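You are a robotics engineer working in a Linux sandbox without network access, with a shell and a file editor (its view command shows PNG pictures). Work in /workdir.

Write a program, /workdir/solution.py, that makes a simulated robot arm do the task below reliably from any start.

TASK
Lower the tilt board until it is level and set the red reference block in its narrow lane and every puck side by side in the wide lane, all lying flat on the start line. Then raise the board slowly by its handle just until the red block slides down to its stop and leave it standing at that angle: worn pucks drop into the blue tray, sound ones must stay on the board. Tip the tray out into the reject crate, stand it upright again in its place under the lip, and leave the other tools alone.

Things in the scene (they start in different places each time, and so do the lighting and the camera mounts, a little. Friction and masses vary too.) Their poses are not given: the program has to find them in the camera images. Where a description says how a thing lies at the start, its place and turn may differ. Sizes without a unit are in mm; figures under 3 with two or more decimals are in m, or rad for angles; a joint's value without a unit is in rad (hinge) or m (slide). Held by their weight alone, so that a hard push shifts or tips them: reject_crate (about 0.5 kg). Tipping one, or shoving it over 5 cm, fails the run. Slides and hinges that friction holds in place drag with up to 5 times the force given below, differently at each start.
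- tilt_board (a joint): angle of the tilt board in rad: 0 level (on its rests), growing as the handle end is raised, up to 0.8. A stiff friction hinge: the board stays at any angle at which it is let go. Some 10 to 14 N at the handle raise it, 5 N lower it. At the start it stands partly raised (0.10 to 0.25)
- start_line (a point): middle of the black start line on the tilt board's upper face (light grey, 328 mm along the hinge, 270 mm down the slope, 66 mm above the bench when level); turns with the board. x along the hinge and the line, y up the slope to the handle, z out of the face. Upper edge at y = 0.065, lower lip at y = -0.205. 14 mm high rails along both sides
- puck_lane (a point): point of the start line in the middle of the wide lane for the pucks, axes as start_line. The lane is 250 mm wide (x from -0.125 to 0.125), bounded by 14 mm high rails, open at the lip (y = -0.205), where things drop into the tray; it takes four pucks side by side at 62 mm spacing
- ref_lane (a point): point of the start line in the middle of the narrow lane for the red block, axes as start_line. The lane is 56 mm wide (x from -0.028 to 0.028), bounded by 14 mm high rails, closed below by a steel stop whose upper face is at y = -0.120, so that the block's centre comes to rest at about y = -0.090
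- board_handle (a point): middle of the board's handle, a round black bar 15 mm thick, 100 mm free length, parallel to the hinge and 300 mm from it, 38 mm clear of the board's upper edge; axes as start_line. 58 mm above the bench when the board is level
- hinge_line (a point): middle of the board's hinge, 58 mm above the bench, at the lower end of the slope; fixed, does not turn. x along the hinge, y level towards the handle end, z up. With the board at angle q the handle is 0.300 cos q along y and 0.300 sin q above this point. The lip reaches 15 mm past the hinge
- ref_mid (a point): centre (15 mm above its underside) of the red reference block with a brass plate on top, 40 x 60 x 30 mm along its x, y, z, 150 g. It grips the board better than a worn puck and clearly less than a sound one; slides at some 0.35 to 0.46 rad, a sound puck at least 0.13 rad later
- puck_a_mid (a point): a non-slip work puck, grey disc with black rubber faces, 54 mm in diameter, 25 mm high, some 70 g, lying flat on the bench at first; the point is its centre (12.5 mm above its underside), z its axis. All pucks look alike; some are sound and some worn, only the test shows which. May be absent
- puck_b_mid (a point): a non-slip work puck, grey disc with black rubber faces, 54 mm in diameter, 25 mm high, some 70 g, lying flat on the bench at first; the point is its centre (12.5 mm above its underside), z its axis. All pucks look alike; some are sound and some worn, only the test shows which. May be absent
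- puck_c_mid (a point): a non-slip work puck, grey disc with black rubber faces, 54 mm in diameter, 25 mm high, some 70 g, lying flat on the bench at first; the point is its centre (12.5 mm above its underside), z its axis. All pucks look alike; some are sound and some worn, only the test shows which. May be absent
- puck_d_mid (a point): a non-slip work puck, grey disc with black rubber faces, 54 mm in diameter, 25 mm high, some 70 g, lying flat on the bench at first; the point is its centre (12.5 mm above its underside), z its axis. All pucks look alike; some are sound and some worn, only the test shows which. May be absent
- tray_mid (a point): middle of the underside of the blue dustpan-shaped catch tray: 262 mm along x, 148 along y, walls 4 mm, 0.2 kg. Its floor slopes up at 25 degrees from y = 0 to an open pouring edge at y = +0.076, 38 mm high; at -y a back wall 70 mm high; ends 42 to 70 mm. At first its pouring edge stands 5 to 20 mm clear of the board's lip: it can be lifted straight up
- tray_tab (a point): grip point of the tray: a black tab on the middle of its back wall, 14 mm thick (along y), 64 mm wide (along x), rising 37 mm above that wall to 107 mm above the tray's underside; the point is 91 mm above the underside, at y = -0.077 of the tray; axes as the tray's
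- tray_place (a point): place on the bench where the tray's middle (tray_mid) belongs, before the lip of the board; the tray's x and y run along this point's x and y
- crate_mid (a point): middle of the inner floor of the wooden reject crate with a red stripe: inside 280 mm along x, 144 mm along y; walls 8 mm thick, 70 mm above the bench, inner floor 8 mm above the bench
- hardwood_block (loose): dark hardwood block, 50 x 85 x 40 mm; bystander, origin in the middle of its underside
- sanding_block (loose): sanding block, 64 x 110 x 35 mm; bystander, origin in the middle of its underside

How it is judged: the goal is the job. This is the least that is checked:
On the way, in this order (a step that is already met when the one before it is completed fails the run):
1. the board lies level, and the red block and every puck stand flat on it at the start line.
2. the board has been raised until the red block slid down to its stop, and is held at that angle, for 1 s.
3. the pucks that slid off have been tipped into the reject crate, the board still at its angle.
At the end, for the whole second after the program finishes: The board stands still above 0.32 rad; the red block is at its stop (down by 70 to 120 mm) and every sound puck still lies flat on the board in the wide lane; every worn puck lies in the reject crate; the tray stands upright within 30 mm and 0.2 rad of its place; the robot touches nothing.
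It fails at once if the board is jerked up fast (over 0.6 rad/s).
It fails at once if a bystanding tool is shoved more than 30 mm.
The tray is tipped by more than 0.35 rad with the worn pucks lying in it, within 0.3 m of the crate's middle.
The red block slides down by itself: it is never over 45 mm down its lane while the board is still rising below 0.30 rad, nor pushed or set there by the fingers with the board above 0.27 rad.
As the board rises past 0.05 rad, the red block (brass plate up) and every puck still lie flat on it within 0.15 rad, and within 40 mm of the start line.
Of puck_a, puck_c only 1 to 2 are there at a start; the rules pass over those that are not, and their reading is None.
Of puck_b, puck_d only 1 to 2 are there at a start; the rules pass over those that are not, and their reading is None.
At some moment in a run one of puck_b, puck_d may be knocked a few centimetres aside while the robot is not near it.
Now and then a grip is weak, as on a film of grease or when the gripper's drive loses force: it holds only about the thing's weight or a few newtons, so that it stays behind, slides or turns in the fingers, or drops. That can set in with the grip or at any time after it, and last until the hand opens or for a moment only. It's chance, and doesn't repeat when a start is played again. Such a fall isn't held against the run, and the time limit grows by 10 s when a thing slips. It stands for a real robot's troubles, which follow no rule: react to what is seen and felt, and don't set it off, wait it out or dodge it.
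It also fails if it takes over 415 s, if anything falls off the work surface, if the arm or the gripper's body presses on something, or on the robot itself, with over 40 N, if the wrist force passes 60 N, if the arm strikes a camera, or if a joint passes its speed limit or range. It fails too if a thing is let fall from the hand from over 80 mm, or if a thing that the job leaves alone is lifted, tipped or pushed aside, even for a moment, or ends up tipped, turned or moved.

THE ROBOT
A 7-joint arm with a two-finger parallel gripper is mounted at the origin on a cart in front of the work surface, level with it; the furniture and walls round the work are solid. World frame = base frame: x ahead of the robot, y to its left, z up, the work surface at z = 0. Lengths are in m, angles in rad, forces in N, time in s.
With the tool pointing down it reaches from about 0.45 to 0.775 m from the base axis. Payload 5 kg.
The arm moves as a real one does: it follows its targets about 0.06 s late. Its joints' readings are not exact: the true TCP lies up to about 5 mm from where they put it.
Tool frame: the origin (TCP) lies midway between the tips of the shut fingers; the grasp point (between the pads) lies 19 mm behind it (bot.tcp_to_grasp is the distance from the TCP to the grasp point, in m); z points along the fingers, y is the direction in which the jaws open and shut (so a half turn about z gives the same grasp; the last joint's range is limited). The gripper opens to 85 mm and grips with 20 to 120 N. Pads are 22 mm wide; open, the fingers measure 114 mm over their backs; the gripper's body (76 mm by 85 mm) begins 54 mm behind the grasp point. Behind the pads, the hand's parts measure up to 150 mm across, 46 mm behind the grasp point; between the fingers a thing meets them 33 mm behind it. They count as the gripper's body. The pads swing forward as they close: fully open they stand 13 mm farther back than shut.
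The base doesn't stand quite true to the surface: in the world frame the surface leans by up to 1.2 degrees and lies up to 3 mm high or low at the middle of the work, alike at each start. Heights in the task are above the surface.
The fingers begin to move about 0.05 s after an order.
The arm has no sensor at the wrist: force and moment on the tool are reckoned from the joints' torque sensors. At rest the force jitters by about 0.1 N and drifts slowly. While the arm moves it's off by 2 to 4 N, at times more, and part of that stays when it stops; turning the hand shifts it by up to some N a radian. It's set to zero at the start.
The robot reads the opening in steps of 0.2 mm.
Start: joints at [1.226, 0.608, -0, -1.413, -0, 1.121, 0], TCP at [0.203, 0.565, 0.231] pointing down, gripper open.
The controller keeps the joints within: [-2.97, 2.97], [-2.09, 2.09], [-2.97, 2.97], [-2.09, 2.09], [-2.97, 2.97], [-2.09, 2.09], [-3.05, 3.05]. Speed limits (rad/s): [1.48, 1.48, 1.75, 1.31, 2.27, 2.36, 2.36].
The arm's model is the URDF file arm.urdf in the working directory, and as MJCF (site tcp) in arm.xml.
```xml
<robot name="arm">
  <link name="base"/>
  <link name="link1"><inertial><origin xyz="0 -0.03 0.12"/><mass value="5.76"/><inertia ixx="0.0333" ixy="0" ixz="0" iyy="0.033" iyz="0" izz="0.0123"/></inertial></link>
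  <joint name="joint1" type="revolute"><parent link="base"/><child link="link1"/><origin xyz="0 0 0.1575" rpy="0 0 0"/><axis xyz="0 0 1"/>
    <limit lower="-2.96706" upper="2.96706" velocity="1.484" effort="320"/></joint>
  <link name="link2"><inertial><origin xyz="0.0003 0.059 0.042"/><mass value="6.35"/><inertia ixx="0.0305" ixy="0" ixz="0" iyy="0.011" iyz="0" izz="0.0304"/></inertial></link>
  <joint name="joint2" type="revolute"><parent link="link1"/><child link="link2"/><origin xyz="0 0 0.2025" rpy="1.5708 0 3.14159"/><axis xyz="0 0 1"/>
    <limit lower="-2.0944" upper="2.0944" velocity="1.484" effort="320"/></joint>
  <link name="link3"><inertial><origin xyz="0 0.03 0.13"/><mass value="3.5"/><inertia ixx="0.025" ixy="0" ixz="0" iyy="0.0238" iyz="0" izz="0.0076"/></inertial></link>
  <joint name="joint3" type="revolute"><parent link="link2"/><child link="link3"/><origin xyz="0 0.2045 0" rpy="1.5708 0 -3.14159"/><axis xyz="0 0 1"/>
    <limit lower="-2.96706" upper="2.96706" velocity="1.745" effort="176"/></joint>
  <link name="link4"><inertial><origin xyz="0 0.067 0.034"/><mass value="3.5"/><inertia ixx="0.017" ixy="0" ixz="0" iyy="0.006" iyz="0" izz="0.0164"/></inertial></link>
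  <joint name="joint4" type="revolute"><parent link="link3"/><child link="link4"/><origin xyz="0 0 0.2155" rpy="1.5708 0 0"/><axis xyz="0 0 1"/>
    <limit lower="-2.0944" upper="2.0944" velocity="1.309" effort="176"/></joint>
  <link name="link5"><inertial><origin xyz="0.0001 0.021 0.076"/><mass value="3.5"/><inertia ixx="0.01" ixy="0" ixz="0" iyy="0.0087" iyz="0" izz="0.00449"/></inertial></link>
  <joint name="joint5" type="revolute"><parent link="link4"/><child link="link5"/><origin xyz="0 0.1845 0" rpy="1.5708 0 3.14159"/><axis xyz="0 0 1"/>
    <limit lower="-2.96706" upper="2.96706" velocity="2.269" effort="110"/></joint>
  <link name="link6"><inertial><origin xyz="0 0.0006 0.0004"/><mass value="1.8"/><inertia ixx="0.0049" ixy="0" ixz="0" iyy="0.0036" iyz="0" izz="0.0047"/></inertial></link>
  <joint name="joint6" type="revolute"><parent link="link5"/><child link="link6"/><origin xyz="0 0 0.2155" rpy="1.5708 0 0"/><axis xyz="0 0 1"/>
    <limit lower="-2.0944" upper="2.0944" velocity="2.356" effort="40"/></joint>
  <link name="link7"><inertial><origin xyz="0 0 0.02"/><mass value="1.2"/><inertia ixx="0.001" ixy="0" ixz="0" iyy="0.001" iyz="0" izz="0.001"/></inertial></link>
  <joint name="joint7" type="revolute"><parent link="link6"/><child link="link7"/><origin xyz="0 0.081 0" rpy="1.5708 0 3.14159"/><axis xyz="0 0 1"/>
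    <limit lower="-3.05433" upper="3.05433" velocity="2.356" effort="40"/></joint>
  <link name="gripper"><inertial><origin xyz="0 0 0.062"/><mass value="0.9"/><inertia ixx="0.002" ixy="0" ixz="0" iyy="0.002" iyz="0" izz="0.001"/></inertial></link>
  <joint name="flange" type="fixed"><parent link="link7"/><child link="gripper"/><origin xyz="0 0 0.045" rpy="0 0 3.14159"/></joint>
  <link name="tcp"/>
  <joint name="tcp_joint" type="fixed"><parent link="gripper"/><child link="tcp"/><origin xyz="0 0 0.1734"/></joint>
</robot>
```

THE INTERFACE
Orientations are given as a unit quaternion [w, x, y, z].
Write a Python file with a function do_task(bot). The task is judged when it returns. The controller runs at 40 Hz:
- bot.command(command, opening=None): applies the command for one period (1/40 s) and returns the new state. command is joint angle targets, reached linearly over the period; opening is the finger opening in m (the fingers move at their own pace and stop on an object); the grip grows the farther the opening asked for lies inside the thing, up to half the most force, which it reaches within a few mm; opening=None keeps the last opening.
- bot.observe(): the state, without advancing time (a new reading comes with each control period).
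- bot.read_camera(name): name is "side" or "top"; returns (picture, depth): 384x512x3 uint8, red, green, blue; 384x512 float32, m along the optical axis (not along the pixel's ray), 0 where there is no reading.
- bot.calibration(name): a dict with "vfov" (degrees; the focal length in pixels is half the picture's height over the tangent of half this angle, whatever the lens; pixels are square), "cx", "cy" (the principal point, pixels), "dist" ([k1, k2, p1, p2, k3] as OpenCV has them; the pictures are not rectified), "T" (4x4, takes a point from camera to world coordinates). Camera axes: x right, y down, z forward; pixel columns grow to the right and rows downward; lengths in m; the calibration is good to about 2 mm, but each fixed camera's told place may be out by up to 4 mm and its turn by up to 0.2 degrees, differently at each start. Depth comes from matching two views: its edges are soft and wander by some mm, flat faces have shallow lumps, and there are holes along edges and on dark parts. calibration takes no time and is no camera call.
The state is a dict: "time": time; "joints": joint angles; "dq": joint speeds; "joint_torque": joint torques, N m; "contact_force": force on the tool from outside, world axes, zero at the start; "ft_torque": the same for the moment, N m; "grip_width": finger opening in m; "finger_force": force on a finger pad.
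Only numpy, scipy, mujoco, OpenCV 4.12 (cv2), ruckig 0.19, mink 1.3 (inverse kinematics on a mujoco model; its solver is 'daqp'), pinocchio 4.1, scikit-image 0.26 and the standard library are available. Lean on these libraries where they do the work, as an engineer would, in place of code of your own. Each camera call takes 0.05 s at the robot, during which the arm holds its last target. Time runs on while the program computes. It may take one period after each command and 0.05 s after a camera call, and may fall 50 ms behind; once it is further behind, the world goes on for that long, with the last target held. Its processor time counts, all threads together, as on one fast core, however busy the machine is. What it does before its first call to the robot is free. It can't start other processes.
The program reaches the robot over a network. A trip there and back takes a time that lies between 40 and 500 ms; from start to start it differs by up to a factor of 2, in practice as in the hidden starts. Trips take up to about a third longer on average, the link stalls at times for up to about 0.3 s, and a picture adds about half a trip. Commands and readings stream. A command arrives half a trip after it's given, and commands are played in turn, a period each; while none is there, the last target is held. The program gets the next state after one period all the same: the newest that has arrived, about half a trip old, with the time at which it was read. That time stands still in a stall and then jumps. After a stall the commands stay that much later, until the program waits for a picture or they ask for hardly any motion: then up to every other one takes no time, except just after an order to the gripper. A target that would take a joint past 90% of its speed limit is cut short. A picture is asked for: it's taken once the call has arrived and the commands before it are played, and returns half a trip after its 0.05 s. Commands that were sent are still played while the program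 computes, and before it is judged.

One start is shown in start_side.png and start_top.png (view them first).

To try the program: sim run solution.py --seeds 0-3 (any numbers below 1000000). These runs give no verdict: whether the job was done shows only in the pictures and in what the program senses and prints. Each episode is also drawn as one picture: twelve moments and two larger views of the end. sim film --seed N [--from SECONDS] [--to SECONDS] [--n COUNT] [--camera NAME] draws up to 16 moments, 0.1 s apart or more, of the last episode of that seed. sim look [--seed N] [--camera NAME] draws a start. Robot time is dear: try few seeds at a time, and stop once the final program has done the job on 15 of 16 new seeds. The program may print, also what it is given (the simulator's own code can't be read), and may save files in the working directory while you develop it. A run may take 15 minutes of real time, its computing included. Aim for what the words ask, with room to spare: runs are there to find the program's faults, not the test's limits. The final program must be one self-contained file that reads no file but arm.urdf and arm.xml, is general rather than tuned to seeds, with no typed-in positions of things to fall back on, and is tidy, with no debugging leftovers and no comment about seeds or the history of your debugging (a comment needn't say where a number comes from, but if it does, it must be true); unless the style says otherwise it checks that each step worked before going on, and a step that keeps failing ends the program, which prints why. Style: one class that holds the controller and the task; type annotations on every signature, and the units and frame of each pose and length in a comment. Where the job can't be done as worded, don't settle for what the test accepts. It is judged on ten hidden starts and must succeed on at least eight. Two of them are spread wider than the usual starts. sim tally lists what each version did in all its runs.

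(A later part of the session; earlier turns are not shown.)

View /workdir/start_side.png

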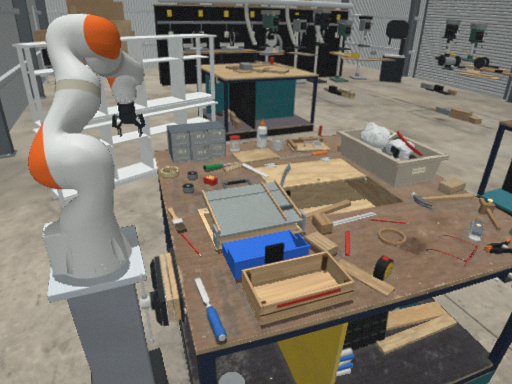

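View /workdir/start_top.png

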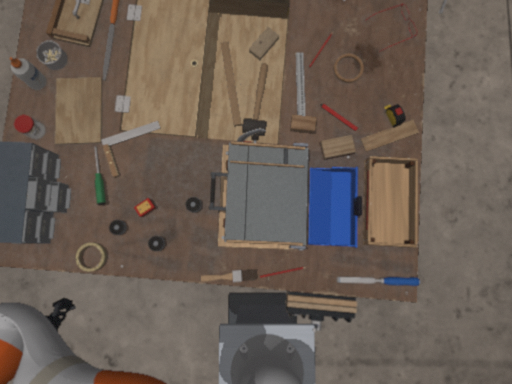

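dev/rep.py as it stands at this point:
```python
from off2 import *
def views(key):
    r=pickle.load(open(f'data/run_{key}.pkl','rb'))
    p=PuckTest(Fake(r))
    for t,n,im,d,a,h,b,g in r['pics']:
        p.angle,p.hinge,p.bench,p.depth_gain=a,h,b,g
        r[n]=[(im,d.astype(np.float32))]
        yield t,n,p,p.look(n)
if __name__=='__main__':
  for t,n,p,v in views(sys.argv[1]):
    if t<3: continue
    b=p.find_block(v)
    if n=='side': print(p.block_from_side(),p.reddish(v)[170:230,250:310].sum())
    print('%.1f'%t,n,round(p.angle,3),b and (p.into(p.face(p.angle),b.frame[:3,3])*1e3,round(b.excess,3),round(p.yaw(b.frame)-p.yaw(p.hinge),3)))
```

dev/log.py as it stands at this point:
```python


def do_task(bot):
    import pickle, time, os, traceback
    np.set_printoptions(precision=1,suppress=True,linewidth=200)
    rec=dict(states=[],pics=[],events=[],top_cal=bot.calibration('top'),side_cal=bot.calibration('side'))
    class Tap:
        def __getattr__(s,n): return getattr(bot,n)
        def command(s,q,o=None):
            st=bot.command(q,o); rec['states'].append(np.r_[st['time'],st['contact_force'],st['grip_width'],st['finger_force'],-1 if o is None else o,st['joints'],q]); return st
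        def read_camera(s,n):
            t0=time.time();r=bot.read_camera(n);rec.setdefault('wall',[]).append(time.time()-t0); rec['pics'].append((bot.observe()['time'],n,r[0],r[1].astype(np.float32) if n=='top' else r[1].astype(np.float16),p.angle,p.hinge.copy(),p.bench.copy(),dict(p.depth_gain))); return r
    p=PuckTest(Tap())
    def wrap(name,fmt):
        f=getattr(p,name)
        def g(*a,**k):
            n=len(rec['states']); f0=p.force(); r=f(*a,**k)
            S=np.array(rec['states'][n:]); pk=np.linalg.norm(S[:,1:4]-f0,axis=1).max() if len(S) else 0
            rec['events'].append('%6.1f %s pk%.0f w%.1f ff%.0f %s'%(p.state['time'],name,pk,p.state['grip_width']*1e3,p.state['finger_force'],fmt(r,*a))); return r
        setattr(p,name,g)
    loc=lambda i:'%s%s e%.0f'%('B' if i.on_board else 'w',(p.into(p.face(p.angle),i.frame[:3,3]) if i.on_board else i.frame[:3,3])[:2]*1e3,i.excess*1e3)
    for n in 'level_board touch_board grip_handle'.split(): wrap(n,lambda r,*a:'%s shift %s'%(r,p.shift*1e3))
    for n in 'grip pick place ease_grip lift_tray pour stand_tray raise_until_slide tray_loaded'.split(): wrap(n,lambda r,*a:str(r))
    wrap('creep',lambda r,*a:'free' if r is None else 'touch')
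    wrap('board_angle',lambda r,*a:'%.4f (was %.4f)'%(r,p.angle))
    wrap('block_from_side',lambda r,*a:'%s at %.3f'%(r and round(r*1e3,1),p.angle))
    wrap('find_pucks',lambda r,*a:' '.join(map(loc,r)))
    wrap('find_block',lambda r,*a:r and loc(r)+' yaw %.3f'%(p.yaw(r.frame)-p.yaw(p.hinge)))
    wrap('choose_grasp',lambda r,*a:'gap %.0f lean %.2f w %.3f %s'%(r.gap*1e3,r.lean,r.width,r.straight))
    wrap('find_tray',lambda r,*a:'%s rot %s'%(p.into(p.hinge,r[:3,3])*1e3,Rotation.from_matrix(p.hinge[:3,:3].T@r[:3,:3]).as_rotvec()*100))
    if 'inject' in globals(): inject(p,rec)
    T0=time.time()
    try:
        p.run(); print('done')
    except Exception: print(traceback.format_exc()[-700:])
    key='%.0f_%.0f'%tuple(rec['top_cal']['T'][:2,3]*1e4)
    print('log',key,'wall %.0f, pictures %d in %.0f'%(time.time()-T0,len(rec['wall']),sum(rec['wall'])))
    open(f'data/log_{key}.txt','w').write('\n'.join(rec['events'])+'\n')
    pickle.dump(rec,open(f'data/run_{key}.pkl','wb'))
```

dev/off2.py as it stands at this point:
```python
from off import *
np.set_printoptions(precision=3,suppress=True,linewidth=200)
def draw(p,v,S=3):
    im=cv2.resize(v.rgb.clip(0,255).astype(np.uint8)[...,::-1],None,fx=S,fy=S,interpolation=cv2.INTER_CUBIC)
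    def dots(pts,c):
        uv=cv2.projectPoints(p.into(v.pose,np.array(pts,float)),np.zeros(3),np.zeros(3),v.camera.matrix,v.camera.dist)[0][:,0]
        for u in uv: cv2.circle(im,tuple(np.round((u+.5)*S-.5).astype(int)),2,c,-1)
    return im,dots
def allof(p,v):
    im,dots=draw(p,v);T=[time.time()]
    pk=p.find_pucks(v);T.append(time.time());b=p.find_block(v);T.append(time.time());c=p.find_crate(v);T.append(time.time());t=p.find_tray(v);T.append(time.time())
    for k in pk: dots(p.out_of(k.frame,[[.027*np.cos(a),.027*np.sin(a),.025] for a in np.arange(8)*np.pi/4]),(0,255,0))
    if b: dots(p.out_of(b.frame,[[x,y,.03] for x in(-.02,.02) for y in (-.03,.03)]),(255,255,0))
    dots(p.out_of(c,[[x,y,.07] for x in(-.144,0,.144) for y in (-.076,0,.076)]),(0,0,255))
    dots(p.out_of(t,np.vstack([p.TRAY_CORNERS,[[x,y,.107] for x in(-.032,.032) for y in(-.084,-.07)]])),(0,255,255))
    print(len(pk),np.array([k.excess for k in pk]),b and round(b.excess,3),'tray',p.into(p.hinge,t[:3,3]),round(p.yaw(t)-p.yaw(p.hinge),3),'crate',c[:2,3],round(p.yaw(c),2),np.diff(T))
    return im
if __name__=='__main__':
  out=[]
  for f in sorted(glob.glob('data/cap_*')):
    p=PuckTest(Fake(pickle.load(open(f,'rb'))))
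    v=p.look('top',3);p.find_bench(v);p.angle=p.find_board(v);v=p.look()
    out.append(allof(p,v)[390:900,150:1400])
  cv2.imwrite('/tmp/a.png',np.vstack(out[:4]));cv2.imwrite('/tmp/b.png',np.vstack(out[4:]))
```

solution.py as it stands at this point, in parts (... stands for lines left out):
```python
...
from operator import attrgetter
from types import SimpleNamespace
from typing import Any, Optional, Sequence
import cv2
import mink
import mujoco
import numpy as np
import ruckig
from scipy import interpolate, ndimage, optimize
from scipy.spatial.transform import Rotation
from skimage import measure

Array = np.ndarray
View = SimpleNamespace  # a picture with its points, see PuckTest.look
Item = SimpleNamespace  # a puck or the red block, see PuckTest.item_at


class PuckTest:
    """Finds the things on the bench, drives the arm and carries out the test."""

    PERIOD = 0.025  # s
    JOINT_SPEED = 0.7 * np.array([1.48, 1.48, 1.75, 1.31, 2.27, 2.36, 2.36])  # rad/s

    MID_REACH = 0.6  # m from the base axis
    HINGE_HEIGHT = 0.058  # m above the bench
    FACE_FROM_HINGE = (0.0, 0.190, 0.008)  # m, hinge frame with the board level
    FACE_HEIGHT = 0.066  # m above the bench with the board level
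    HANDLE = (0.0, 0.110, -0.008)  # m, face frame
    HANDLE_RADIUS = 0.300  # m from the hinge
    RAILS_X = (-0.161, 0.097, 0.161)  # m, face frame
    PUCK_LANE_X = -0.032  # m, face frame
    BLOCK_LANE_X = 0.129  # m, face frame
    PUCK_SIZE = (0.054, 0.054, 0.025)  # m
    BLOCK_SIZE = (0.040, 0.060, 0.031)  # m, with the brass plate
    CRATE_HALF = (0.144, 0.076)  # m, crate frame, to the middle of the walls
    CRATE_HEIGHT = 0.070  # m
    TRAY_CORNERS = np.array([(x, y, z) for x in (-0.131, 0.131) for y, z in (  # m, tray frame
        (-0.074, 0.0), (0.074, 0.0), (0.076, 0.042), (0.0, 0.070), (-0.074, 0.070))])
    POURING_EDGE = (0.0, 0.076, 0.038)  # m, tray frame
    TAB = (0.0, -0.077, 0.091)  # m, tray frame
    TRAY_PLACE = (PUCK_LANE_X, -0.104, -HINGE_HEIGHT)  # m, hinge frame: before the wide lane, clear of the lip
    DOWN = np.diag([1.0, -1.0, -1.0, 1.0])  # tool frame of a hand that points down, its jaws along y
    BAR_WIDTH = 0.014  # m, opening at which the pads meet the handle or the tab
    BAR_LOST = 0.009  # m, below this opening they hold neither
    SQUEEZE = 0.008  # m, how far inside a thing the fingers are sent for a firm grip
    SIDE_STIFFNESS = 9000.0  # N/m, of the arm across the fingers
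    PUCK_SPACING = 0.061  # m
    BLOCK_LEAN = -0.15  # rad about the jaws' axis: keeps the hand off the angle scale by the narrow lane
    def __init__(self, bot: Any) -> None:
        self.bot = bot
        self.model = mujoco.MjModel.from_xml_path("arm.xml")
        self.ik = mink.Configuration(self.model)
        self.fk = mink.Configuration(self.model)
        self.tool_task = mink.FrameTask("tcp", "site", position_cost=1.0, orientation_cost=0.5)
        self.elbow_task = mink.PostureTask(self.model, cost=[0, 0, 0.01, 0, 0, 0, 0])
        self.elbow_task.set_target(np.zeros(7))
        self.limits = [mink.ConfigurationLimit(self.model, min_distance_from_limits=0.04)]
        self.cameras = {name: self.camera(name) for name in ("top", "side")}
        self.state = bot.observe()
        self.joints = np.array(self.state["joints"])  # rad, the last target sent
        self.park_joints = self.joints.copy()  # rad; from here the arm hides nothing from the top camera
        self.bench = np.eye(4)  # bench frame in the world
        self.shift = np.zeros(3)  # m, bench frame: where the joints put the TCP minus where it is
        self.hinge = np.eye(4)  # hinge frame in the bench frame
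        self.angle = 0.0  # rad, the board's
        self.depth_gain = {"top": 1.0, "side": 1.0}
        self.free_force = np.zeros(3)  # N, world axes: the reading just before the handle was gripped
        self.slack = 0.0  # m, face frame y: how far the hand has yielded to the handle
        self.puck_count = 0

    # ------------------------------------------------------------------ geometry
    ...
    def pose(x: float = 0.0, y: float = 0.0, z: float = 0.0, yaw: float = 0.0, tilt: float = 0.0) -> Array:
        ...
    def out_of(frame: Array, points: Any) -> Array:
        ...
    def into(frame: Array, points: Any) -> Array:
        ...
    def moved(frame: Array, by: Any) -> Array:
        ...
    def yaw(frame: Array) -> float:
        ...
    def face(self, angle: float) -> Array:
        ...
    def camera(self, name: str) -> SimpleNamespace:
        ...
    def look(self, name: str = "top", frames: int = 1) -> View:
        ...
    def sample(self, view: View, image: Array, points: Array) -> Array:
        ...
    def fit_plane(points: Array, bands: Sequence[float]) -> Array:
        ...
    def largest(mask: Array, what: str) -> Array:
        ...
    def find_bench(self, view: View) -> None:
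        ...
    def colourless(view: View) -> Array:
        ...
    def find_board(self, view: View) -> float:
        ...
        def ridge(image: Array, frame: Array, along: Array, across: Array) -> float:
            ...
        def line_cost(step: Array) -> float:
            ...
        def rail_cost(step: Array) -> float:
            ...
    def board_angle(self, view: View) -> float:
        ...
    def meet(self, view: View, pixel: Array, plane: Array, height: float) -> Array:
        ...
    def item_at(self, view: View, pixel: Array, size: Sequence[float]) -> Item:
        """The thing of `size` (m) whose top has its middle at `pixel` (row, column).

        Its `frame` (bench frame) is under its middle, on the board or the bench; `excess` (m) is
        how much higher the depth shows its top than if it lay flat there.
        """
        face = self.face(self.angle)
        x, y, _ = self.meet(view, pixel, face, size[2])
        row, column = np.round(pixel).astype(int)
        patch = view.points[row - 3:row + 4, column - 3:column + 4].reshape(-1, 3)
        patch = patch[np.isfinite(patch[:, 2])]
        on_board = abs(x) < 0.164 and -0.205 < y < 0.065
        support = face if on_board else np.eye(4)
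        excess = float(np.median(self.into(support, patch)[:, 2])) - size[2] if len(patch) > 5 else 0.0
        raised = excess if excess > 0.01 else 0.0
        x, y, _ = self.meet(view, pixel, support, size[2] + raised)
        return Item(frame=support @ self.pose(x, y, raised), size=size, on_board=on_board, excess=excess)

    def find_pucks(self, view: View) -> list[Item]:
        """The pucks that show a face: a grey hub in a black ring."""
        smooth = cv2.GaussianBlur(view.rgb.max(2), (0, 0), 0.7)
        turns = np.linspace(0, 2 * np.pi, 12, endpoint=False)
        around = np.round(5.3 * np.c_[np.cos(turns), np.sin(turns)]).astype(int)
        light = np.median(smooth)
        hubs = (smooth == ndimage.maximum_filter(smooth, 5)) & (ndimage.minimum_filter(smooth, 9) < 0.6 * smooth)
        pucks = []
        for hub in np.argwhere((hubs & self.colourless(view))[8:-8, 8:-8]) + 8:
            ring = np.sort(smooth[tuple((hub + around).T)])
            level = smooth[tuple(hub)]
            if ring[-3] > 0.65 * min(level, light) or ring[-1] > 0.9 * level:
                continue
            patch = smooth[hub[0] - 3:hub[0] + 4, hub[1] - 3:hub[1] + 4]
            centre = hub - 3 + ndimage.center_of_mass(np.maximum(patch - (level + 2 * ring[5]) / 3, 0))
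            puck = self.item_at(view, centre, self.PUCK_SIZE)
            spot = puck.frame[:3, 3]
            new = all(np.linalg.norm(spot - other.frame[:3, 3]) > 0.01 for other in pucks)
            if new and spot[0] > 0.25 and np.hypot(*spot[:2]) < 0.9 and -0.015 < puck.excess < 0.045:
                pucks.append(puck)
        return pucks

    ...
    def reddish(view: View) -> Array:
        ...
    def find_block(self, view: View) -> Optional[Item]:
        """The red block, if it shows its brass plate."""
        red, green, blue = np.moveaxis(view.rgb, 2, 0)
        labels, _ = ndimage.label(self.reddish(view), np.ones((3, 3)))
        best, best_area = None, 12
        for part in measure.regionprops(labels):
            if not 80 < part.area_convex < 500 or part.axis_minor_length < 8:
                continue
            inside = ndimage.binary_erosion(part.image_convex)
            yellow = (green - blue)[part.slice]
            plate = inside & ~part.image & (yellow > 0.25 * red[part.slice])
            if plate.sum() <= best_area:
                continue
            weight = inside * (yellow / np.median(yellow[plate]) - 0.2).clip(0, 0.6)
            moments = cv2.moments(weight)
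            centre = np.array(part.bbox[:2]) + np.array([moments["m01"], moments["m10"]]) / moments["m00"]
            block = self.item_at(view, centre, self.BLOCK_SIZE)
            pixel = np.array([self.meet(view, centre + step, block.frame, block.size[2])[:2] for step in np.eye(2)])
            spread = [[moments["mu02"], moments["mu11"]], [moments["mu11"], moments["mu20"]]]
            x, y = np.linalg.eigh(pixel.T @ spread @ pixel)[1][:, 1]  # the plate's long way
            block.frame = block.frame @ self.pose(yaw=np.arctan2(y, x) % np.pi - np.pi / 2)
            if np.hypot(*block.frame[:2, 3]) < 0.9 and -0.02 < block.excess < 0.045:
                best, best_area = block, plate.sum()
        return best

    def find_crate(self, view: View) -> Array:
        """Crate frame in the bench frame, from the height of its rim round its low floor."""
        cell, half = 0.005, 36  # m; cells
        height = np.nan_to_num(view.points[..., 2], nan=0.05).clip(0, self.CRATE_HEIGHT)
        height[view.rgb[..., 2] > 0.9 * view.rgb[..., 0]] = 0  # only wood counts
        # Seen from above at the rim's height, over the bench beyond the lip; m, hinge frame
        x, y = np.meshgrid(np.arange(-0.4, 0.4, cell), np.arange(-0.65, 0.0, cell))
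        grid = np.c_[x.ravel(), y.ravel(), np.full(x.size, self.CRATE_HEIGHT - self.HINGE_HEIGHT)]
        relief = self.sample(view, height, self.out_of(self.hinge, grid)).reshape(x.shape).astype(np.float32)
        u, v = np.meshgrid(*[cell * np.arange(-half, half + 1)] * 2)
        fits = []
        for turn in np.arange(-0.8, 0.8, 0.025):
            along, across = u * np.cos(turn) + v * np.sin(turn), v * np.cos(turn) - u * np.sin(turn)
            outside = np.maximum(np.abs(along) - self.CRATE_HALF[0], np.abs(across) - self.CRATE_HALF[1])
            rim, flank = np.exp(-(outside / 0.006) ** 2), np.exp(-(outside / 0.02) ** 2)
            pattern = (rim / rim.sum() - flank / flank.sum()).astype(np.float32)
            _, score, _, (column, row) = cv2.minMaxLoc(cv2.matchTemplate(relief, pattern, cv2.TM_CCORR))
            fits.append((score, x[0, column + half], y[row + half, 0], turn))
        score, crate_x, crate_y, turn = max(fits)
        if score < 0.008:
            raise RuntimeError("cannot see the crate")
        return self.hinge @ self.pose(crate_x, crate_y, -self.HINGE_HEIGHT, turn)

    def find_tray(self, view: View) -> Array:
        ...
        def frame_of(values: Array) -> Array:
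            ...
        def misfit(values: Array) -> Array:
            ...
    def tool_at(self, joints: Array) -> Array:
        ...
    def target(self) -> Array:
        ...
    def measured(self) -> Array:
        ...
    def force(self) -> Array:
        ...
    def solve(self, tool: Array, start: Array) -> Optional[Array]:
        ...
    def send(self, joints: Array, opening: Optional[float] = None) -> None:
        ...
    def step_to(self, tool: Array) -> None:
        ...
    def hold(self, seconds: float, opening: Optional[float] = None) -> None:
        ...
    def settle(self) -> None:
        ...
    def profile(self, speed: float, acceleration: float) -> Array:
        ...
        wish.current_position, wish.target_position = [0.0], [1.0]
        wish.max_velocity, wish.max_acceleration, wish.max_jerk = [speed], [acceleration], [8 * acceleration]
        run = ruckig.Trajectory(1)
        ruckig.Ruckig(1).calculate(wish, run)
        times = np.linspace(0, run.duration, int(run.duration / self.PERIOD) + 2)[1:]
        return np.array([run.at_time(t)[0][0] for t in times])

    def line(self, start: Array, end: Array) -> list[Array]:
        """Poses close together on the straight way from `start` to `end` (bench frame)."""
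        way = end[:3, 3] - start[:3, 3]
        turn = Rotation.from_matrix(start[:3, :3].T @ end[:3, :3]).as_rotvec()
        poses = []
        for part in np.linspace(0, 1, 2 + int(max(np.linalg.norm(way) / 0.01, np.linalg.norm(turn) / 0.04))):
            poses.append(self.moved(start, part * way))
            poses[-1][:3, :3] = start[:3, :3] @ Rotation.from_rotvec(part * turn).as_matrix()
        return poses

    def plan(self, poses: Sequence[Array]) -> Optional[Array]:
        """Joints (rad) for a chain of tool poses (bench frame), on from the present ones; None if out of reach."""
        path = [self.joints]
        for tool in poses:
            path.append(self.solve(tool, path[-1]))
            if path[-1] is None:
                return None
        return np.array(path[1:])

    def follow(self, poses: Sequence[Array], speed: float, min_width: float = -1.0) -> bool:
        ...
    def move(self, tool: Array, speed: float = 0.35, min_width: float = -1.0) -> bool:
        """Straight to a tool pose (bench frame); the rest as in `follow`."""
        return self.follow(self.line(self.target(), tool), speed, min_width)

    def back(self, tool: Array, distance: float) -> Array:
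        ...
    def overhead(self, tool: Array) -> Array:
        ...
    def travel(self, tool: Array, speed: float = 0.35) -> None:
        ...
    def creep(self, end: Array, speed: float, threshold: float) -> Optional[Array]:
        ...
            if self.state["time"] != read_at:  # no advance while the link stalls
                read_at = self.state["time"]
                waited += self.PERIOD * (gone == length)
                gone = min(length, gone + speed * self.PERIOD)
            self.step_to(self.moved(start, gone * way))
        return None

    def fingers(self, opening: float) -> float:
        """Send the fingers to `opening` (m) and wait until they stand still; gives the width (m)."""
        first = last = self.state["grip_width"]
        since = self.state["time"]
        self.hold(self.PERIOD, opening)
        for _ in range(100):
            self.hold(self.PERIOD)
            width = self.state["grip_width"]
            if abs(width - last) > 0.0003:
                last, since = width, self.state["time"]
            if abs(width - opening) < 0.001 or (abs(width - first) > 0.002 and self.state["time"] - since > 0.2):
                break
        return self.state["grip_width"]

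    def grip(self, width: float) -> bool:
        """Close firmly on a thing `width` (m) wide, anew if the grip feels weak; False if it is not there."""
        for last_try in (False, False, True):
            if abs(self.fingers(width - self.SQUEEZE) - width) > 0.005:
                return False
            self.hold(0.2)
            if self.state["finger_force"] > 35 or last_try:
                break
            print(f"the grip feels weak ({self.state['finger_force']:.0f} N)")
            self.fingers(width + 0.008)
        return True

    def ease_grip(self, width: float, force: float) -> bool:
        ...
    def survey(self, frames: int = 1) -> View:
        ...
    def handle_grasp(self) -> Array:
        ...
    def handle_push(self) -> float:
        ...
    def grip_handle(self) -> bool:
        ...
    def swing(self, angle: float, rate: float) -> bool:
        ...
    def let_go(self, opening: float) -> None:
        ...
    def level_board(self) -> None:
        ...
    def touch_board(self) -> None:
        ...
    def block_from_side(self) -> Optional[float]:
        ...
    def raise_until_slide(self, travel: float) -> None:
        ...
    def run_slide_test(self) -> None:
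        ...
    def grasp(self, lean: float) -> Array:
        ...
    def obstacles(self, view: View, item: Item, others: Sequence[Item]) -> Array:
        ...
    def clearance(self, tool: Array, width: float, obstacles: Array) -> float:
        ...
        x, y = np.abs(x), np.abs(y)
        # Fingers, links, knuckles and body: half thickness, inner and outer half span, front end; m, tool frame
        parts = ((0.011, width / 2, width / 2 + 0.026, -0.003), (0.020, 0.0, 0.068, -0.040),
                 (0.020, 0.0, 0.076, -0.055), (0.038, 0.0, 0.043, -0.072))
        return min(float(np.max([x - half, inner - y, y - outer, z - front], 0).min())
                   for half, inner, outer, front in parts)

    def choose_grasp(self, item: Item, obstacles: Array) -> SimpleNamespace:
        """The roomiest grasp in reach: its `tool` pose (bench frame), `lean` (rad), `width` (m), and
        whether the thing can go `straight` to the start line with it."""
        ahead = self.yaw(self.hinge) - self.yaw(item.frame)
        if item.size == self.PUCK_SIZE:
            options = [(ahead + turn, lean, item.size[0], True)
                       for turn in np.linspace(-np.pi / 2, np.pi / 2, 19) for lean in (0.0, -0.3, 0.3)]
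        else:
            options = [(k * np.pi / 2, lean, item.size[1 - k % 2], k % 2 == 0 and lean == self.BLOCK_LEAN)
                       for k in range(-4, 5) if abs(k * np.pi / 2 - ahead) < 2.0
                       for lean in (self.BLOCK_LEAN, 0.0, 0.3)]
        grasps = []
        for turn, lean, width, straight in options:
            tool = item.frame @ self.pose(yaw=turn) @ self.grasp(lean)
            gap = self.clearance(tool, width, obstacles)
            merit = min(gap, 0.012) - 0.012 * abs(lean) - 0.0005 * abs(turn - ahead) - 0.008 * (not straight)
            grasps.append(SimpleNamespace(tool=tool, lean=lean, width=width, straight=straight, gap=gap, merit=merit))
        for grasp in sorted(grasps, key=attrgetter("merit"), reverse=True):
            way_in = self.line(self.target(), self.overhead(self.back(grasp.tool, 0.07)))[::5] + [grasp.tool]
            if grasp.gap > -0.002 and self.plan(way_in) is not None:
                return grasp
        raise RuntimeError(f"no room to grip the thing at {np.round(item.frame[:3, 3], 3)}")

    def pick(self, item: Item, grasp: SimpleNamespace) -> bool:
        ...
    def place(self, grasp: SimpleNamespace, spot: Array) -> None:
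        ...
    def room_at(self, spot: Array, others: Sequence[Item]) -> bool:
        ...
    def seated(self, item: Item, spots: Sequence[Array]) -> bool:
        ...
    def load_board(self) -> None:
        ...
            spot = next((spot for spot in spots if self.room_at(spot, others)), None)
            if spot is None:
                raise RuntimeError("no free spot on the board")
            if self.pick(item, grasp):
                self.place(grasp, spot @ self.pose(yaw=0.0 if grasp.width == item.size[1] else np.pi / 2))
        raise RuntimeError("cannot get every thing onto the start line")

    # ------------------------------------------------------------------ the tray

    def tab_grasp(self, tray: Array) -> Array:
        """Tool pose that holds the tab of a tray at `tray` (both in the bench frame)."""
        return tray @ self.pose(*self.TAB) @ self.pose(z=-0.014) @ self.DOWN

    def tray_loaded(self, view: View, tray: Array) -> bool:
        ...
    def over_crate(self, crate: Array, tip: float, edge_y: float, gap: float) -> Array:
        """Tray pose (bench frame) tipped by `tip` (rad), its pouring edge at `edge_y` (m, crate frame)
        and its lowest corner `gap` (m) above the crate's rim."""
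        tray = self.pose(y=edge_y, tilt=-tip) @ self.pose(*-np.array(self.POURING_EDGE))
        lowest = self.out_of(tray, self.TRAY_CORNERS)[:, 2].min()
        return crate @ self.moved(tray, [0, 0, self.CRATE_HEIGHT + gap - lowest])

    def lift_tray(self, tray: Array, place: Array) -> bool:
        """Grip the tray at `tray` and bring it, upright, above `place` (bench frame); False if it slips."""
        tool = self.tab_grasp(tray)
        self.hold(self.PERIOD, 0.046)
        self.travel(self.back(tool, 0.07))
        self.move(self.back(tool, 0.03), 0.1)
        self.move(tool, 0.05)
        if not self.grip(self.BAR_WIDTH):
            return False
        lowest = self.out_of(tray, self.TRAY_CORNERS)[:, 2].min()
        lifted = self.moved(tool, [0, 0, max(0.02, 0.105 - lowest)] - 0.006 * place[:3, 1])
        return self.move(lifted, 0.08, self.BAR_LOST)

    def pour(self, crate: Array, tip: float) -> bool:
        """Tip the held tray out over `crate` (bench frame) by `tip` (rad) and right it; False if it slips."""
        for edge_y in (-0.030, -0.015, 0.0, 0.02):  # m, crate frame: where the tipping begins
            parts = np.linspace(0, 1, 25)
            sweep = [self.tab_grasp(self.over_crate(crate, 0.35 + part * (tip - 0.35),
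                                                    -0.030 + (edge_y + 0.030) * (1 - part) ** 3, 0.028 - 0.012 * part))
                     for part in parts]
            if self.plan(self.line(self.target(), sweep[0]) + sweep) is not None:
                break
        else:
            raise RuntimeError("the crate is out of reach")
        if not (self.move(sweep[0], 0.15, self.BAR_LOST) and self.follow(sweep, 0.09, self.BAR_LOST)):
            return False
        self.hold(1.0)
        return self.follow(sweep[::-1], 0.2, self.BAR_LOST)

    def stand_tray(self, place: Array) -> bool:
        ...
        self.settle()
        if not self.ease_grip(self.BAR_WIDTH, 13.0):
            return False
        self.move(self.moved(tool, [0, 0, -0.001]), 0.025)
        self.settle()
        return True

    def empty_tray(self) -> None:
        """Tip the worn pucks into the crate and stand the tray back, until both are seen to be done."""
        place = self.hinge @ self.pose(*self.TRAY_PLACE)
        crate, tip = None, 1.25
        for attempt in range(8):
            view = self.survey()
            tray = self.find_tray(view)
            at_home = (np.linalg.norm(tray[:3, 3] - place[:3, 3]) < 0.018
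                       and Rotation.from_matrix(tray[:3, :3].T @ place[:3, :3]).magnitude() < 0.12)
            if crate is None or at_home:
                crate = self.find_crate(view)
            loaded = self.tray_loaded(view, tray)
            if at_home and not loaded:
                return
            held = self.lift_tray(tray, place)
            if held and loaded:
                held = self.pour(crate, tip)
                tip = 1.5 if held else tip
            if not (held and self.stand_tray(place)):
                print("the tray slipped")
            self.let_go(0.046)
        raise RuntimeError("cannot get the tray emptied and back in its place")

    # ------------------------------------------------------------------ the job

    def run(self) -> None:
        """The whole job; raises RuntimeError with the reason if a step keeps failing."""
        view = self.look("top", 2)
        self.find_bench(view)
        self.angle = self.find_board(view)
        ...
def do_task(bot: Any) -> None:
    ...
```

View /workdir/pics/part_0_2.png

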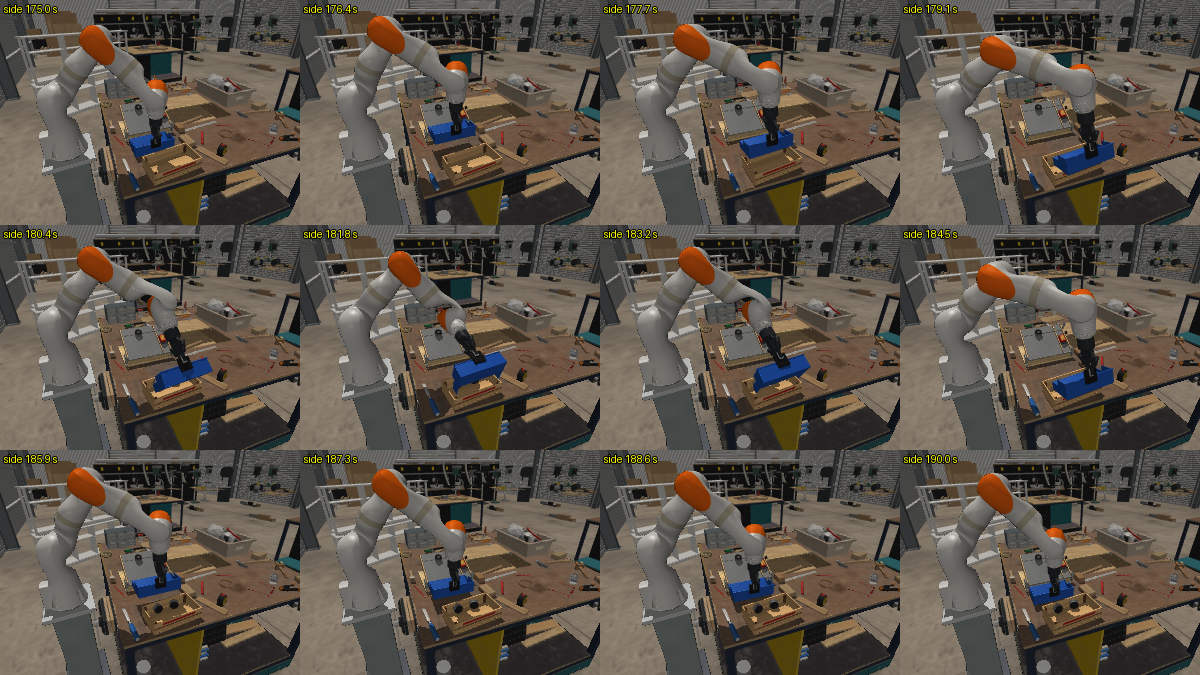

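```bash
cd /workdir; python3 - <<'E'
s=open('solution.py').read()
def rep(a,b):
    global s
    assert s.count(a)==1,(s.count(a),a)
    s=s.replace(a,b)
def cut(a,b,new):
    global s
    i=s.index(a);j=s.index(b,i);s=s[:i]+new+s[j:]
rep("min_distance_from_limits=0.04","min_distance_from_limits=0.025")
rep("        self.puck_count = 0\n","        self.puck_count = 0\n        self.empty_heights = np.zeros((384, 512))  # m, bench frame: the top view without pucks and block\n")
rep("size=size, on_board=on_board, excess=excess)","size=size, on_board=on_board, excess=excess, tumbled=False)")
rep("-0.015 < puck.excess < 0.045","-0.015 < puck.excess < (0.045 if puck.on_board else 0.07)")
rep("-0.02 < block.excess < 0.045","-0.02 < block.excess < 0.075")
rep('''    def find_crate(self''','''    def away_from(self, view: View, items: Sequence[Item]) -> Array:
        """Mask of the pixels that show nothing of `items`."""
        mask = np.ones(view.grey.shape, bool)
        for item in items:
            mask &= ~(np.linalg.norm(view.points[..., :2] - item.frame[:2, 3], axis=2) < np.hypot(*item.size[:2]) / 2)
        return mask

    def find_tumbled(self, view: View, where: Array) -> list[Item]:
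        """Pucks on edge and the block on its side or back, as new lumps within the mask `where`.

        Such an item's y axis is the long way of its footprint, and its frame is put so that a grasp
        takes it at half height.
        """
        x, y, z = np.moveaxis(view.points, 2, 0)
        new = ndimage.binary_closing(z - self.empty_heights > 0.016) & np.isfinite(z)
        new &= where & (z < 0.14) & (x > 0.3) & (np.hypot(x, y) < 0.85)
        items = []
        for part in measure.regionprops(ndimage.label(ndimage.binary_opening(new, iterations=2))[0]):
            pixels = tuple(part.coords.T)
            is_block = self.reddish(view)[pixels].mean() > 0.25
            if not 50 < part.area < 500 or not (is_block or self.colourless(view)[pixels].mean() > 0.4):
                continue
            points = view.points[pixels]
            top = np.percentile(points[:, 2], 90)
            support = np.median(self.empty_heights[pixels])
            points = points[points[:, 2] > (top + support) / 2, :2]
            along = np.linalg.eigh(np.cov(points.T))[1][:, 1]
            length = (0.060 if top - support < 0.05 else 0.040) if is_block else 0.054
            base = support + max(0.0, (top - support if is_block else 0.054) / 2 - 0.017)
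            frame = self.pose(*points.mean(0), base, np.arctan2(along[1], along[0]) % np.pi - np.pi / 2)
            items.append(Item(frame=frame, size=(0.035, length, top - base), on_board=support > 0.04,
                              excess=0.0, tumbled=True))
        return items

    def find_crate(self''')
cut("    def line(self","    def plan(self",'''    def line(self, start: Array, end: Array) -> list[Array]:
        """Poses close together from `start` to `end` (bench frame), on a way that curves round the base."""
        a, b = (np.array([np.hypot(x, y), np.arctan2(y, x), z]) for x, y, z in (start[:3, 3], end[:3, 3]))
        turn = Rotation.from_matrix(start[:3, :3].T @ end[:3, :3]).as_rotvec()
        count = 2 + int(max(np.linalg.norm(end[:3, 3] - start[:3, 3]) / 0.01, np.linalg.norm(turn) / 0.04))
        poses = []
        for part in np.linspace(0, 1, count):
            radius, bearing, z = a + part * (b - a)
            poses.append(self.pose(radius * np.cos(bearing), radius * np.sin(bearing), z))
            poses[-1][:3, :3] = start[:3, :3] @ Rotation.from_rotvec(part * turn).as_matrix()
        return poses

''')
rep('"""Straight to a tool pose (bench frame); the rest as in `follow`."""','"""Go to a tool pose (bench frame); the rest as in `follow`."""')
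rep('''            if abs(self.fingers(width - self.SQUEEZE) - width) > 0.005:
                return False
            self.hold(0.2)
''','''            for opening in np.arange(min(self.state["grip_width"], width + 0.012), width - 0.003, -0.0005):
                self.hold(self.PERIOD, opening)  # slowly, as the pads press the thing down while they close
            self.hold(0.4, width - self.SQUEEZE)
            if abs(self.fingers(width - self.SQUEEZE) - width) > 0.005:
                return False
''')
cut("    def fingers(self","    def grip(self",'''    def fingers(self, opening: float) -> float:
        """Send the fingers to `opening` (m) and wait until they are there or stopped; gives the width (m)."""
        self.hold(self.PERIOD, opening)
        last, since = self.state["grip_width"], self.state["time"]
        for _ in range(100):
            self.hold(self.PERIOD)
            width = self.state["grip_width"]
            if abs(width - last) > 0.0003:
                last, since = width, self.state["time"]
            pressing = width > opening and self.state["finger_force"] > 0.5
            if abs(width - opening) < 0.001 or (pressing and self.state["time"] - since > 0.3):
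                break
        return self.state["grip_width"]

''')
cut("    def choose_grasp","    # ------------------------------------------------------------------ the tray",'''    def ways_to_grip(self, item: Item) -> list[tuple[float, float, float, bool]]:
        """Turn (rad, about the item's z), lean (rad) and width (m) of each grasp, and whether the
        thing can be set on the start line with it."""
        ahead = self.yaw(self.hinge) - self.yaw(item.frame)
        if item.tumbled:
            return [(k * np.pi, 0.55, item.size[1], False) for k in (-1, 0, 1) if abs(k * np.pi - ahead) < 2.0]
        if item.size == self.PUCK_SIZE:
            return [(ahead + turn, lean, item.size[0], abs(lean) < 0.5)
                    for turn in np.linspace(-np.pi / 2, np.pi / 2, 19) for lean in (0.0, -0.3, 0.3, -0.6, 0.6)]
        return [(k * np.pi / 2, lean, item.size[1 - k % 2], k % 2 == 0 and lean == self.BLOCK_LEAN)
                for k in range(-4, 5) if abs(k * np.pi / 2 - ahead) < 2.0
                for lean in (self.BLOCK_LEAN, 0.0, 0.3, -0.6, 0.6)]

    def choose_transfer(self, item: Item, obstacles: Array, goal: Array, spare: Array) -> Optional[Transfer]:
        """The roomiest way in reach to move `item` to `goal`, or else to `spare` for another grasp.

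        All is in the bench frame. Gives the tool poses `start` and `end` and the grip's `width` (m).
        A tumbled thing is rolled on the way, so that it falls onto its next side.
        """
        transfers = []
        for turn, lean, width, direct in self.ways_to_grip(item):
            start = item.frame @ self.pose(yaw=turn) @ self.grasp(lean)
            if item.tumbled:
                end = spare @ self.pose(z=0.005) @ self.grasp(-0.6)
            else:
                across = 0.0 if width == item.size[1] else np.pi / 2
                end = (goal if direct else spare) @ self.pose(yaw=across) @ self.grasp(lean)
            gap = self.clearance(start, width, obstacles)
            twist = abs(self.yaw(start) - self.yaw(end))
            merit = min(gap, 0.010) - 0.008 * abs(lean) - 0.0005 * twist - 0.006 * (not direct)
            if gap > -0.002:
                transfers.append(Transfer(start=start, end=end, width=width, gap=gap, merit=merit))
        for transfer in sorted(transfers, key=attrgetter("merit"), reverse=True)[:40]:
            above, over = self.overhead(self.back(transfer.start, 0.07)), self.overhead(transfer.end)
            stops = [*self.line(self.target(), above)[::8], transfer.start, *self.line(above, over)[::8], transfer.end]
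            if self.plan(stops) is not None:
                return transfer
        return None

    def pick(self, item: Item, transfer: Transfer) -> bool:
        """Grip `item` and lift it; False, with the hand empty, if it was not there or stayed behind."""
        tool, opening = transfer.start, transfer.width + 0.022
        self.hold(self.PERIOD, opening)
        self.travel(self.back(tool, 0.07))
        # The thing may have moved since the picture, so the open fingers feel their way past its top.
        tips = 0.004 + 0.013 * (opening / 0.085) ** 3  # m above its underside when the hand is at `tool`
        top = item.size[2] - tips  # m before `tool`
        askew = item.tumbled or item.excess > 0.008
        self.move(self.back(tool, top + (0.012 if askew else 0.004)), 0.12)
        if self.creep(self.back(tool, 0.0 if askew else top - 0.004), 0.0025, 5.0) is None:
            self.move(tool, 0.05)
        elif askew:
            self.move(self.back(self.target(), 0.007), 0.05)  # room for the pads to swing forward
        else:
            print("a finger met something on the way down")
            self.let_go(opening)
            return False
        if self.grip(transfer.width):
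            self.move(self.back(self.target(), 0.04), 0.1)
            self.settle()
            if self.state["grip_width"] > transfer.width - 0.005:
                return True
        print("the grip did not take")
        self.let_go(opening)
        return False

    def place(self, transfer: Transfer) -> None:
        """Carry the thing in the hand to the end of `transfer` and set it down."""
        self.travel(self.moved(transfer.end, [0, 0, 0.03]), 0.25)
        self.settle()
        if self.ease_grip(transfer.width, 11.0):
            self.move(self.moved(transfer.end, [0, 0, -0.001]), 0.025)
            self.settle()
        else:
            print("the thing slipped out on the way")
        self.let_go(transfer.width + 0.018)

    def free_spot(self, spots: Sequence[Array], others: Sequence[Item]) -> Optional[Array]:
        """The first of `spots` (bench frame) with room for a thing and the fingers between `others`."""
        for spot in spots:
            if all(np.any(np.abs(self.into(spot, other.frame[:3, 3])[:2]) > (0.055, 0.085)) for other in others):
                return spot
        return None

    def move_one(self, view: View, waiting: Sequence[Item], items: Sequence[Item], spares: Sequence[Array]) -> None:
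        """Move the first of `waiting` that can be gripped to one of its `spots` or of `spares` (bench frame)."""
        for item in waiting:
            others = [other for other in items if other is not item]
            goal, spare = self.free_spot([*item.spots, *spares], others), self.free_spot(spares, others)
            if spare is None:
                continue
            transfer = self.choose_transfer(item, self.obstacles(view, item, others), goal, spare)
            if transfer is not None:
                if self.pick(item, transfer):
                    self.place(transfer)
                return
        raise RuntimeError(f"no way to move the thing at {np.round(waiting[0].frame[:3, 3], 3)}")

    def seated(self, item: Item) -> bool:
        """Whether `item` lies flat and square on one of its `spots` (bench frame)."""
        square = item.size == self.PUCK_SIZE or abs(np.sin(self.yaw(item.frame) - self.yaw(self.hinge))) < 0.1
        there = any(np.all(np.abs(self.into(spot, item.frame[:3, 3])[:2]) < (0.005, 0.012)) for spot in item.spots)
        return item.on_board and item.excess < 0.008 and square and there

    def note_empty_scene(self, view: View) -> None:
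        """Keep the heights (m, bench frame) that `view` would show without the pucks and the block."""
        items = [item for item in (self.find_block(view), *self.find_pucks(view)) if item is not None]
        heights = ndimage.grey_closing(np.nan_to_num(view.points[..., 2]), 3)
        under = ndimage.binary_dilation(~self.away_from(view, items)) & (heights < 0.04)
        self.empty_heights = np.where(under, 0.0, heights)

    def load_board(self) -> None:
        """Move one thing after another to the start line, until all are seen to be in place."""
        face = self.face(0.0)
        spares = [face @ self.pose(self.PUCK_LANE_X + x, -0.12) for x in (0.0, 0.06, -0.06)]
        fruitless = 0
        for turn in range(14):
            view = self.survey()
            if turn == 0:
                self.note_empty_scene(view)
            pucks, block = self.find_pucks(view), self.find_block(view)
            self.puck_count = max(self.puck_count, len(pucks))
            offsets = self.PUCK_SPACING * ((self.puck_count - 1) / 2 - np.arange(self.puck_count))
            for puck in pucks:
                puck.spots = [face @ self.pose(self.PUCK_LANE_X + x) for x in offsets]
            items = pucks
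            if block is not None:
                block.spots = [face @ self.pose(self.BLOCK_LANE_X)]
                items = [block, *pucks]
            complete = len(items) == self.puck_count + 1
            if not complete:
                items = self.find_tumbled(view, self.away_from(view, items)) + items
            waiting = sorted((item for item in items if not self.seated(item)), key=attrgetter("on_board"), reverse=True)
            if waiting:
                self.move_one(view, waiting, items, spares)
            elif complete:
                return
            else:
                fruitless += 1
                if fruitless == 3:
                    raise RuntimeError("a puck or the red block is nowhere to be seen")
        raise RuntimeError("cannot get every thing onto the start line")

''')
s=s.replace("excess=excess, tumbled=False)","excess=excess,\n                    tumbled=False, spots=[])").replace("excess=0.0, tumbled=True))","excess=0.0, tumbled=True, spots=[]))")
rep("Item = SimpleNamespace  # a puck or the red block, see PuckTest.item_at\n","Item = SimpleNamespace  # a puck or the red block, see PuckTest.item_at\nTransfer = SimpleNamespace  # a way to move an Item, see PuckTest.choose_transfer\n")
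rep("for edge_y in (-0.030, -0.015, 0.0, 0.02)","for edge_y in (-0.040, -0.020, 0.0, 0.03)")
rep("-0.030 + (edge_y + 0.030) * (1 - part) ** 3","-0.040 + (edge_y + 0.040) * (1 - part) ** 3")
rep("self.follow(sweep, 0.09, self.BAR_LOST)","self.follow(sweep, 0.05, self.BAR_LOST)")
rep("def lift_tray(self, tray: Array, place: Array)","def lift_tray(self, tray: Array)")
rep('"""Grip the tray at `tray` and bring it, upright, above `place` (bench frame); False if it slips."""','"""Grip the tray at `tray` (bench frame) and lift it clear of the lip and the crate; False if it slips."""')
rep("0.006 * place[:3, 1]","0.006 * self.hinge[:3, 1]")
cut("    def empty_tray","    # ------------------------------------------------------------------ the job",'''    def strays(self, view: View, tray: Array, crate: Array) -> list[Item]:
        """The pucks that have left the board but lie neither in `tray` nor in `crate` (bench frame)."""
        def outside(points: Array) -> Array:
            """Mask of the `points` (m, bench frame) off the tray and the crate."""
            return ((np.abs(self.into(tray, points)[..., :2]) > (0.135, 0.086)).any(-1)
                    & (np.abs(self.into(crate, points)[..., :2]) > (0.152, 0.084)).any(-1))

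        pucks = self.find_pucks(view)
        x, y, _ = np.moveaxis(self.into(self.hinge, view.points), 2, 0)
        off_board = (np.abs(x) > 0.23) | (y < -0.025)
        return (self.find_tumbled(view, off_board & outside(view.points) & self.away_from(view, pucks))
                + [puck for puck in pucks if not puck.on_board and outside(puck.frame[:3, 3])])

    def crate_loaded(self, view: View, crate: Array) -> bool:
        """Whether something grey or black lies in `crate` (bench frame)."""
        inside = (np.abs(self.into(crate, view.points)[..., :2]) < (0.140, 0.072)).all(-1)
        return np.sum(inside & self.colourless(view)) > 25

    def empty_tray(self) -> None:
        """Tip the worn pucks into the crate and stand the tray back, until both are seen to be done."""
        place = self.hinge @ self.pose(*self.TRAY_PLACE)
        crate, tip = None, 1.25
        for _ in range(8):
            view = self.survey()
            tray = self.find_tray(view)
            at_home = (np.linalg.norm(tray[:3, 3] - place[:3, 3]) < 0.018
                       and Rotation.from_matrix(tray[:3, :3].T @ place[:3, :3]).magnitude() < 0.12)
            if crate is None or at_home:
                crate = self.find_crate(view)
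            loaded = self.tray_loaded(view, tray)
            strays = self.strays(view, tray, crate) if at_home else []
            if strays:
                print("a puck lies beside the tray")
                in_tray = [tray @ self.pose(x, 0.005, 0.017) for x in (0.06, -0.06, 0.0)]
                self.move_one(view, strays, strays + self.find_pucks(view), in_tray)
                continue
            if at_home and not loaded:
                if not self.crate_loaded(view, crate):
                    print("no puck is seen in the crate")
                return
            held = self.lift_tray(tray)
            if held and loaded:
                held = self.pour(crate, tip)
                tip = 1.5 if held else tip
            if not (held and self.stand_tray(place)):
                print("the tray slipped")
            self.let_go(0.046)
        raise RuntimeError("cannot get the tray emptied and back in its place")

''')
rep("self.move_one(view, strays, strays + self.find_pucks(view), in_tray)","self.move_one(view, strays, strays, in_tray)")
open('solution.py','w').write(s)
s=open('dev/log.py').read()
s=s.replace("wrap('choose_grasp',lambda r,*a:'gap %.0f lean %.2f w %.3f %s'%(r.gap*1e3,r.lean,r.width,r.straight))","wrap('choose_transfer',lambda r,*a:r and 'gap %.0f lean %.2f w %.3f'%(r.gap*1e3,np.arccos(min(1,-r.start[2,2])),r.width))\n    wrap('find_tumbled',lambda r,*a:' '.join(loc(i)+str(np.array(i.size)*1e3) for i in r))")
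open('dev/log.py','w').write(s)
E
cat > dev/kin.py <<'E'
from off2 import *
from solution import Item
rng=np.random.default_rng(0)
o=pickle.load(open(sorted(glob.glob('data/cap_*'))[0],'rb'))
bad=0
for k in range(int(sys.argv[1])):
    f=Fake(o);p=PuckTest(f);mx=[0,0]
    def cmd(q,op=None):
        mx[0]=max(mx[0],(abs(q-f.q)/.025/(p.JOINT_SPEED/.7)).max());mx[1]=max(mx[1],abs(q[2]));f.q=q;f.t+=.025;return f.observe()
    f.command=cmd
    p.hinge=p.pose(rng.uniform(.52,.6),rng.uniform(-.15,0),.058,rng.uniform(-.22,.12))
    face=p.face(0);st='start'
    try:
        p.angle=.25;p.travel(p.back(p.handle_grasp(),.05));p.move(p.handle_grasp());p.swing(0,.3);p.travel(p.tool_at(p.park_joints))
        for x in (.129,.06,-.1235):
            st='item %.2f'%x
            r,az=rng.uniform(.47,.78),rng.uniform(.45,.95)
            it=Item(frame=p.pose(r*np.cos(az),r*np.sin(az),0,rng.uniform(-1.57,1.57)),size=p.BLOCK_SIZE if x>.1 else p.PUCK_SIZE,tumbled=False,excess=0)
            t0=time.time();tr=p.choose_transfer(it,np.array([[0,0,0.]]),face@p.pose(x),face@p.pose(-.032,-.12))
            if tr is None: raise RuntimeError('none')
            if time.time()-t0>.5 or np.linalg.norm(tr.end[:2,3]-(face@p.pose(x))[:2,3])>.02: print('slow/indirect',st,time.time()-t0,r,az,p.hinge[:2,3])
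            p.travel(p.back(tr.start,.07));p.move(tr.start);p.travel(tr.end);p.move(p.back(tr.end,.05));p.travel(p.tool_at(p.park_joints))
        st='raise';p.travel(p.back(p.handle_grasp(),.05));p.move(p.handle_grasp());p.swing(rng.choice([.35,.6]),.3);p.move(p.back(p.target(),.05));p.travel(p.tool_at(p.park_joints))
        place=p.hinge@p.pose(*p.TRAY_PLACE)
        crate=p.pose(place[0,3]+rng.uniform(-.05,.04),min(place[1,3]-rng.uniform(.19,.27),-.3),0,rng.uniform(-.2,.25))
        st='tray %s'%crate[:2,3];p.grip=lambda w:True;p.ease_grip=lambda w,f:True
        p.lift_tray(place);p.pour(crate,rng.choice([1.25,1.5]));p.stand_tray(place);p.move(p.back(p.target(),.05));p.travel(p.tool_at(p.park_joints))
        print('ok',np.round(mx,2),abs(p.joints-p.park_joints).max().round(2))
    except RuntimeError as e: print('FAIL',st,e,p.hinge[:2,3],p.yaw(p.hinge),p.joints)
E
python3 dev/kin.py 30; python3 dev/off2.py | cut -c1-60; python3 dev/rep.py 4130_289 >/dev/null
```

```text
ok [0.62 0.2 ] 0.05
ok [0.66 0.2 ] 0.05
ok [0.64 0.17] 0.02
ok [0.68 0.16] 0.02
ok [0.65 0.19] 0.02
ok [0.64 0.15] 0.02
ok [0.65 0.18] 0.02
ok [0.66 0.18] 0.02
ok [0.62 0.2 ] 0.04
ok [0.61 0.18] 0.02
ok [0.69 0.14] 0.02
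ok [0.57 0.2 ] 0.02
ok [0.63 0.21] 0.02
ok [0.58 0.18] 0.02
ok [0.63 0.16] 0.04
ok [0.62 0.2 ] 0.02
ok [0.64 0.14] 0.02
ok [0.69 0.18] 0.04
ok [0.63 0.17] 0.02
ok [0.7  0.17] 0.05
ok [0.7  0.16] 0.04
ok [0.59 0.18] 0.02
ok [0.58 0.17] 0.05
ok [0.62 0.18] 0.02
ok [0.59 0.19] 0.02
ok [0.7  0.16] 0.02
ok [0.64 0.18] 0.02
ok [0.62 0.2 ] 0.04
ok [0.7  0.17] 0.02
ok [0.6 0.2] 0.02
2 [0.001 0.002] -0.003 tray [-0.03  -0.105 -0.058] -0.019 cr
3 [ 0.003 -0.001 -0.001] 0.002 tray [-0.03  -0.108 -0.058] 0
3 [0.003 0.001 0.   ] 0.002 tray [-0.026 -0.104 -0.058] 0.01
3 [ 0.003 -0.     0.002] -0.001 tray [-0.032 -0.107 -0.058] 
3 [0.001 0.004 0.002] -0.002 tray [-0.025 -0.106 -0.058] 0.0
4 [ 0.    -0.002 -0.     0.001] -0.001 tray [-0.031 -0.106 -
3 [0.002 0.002 0.002] 0.002 tray [-0.033 -0.102 -0.058] 0.00
2 [0.001 0.001] -0.001 tray [-0.034 -0.105 -0.058] 0.001 cra
```

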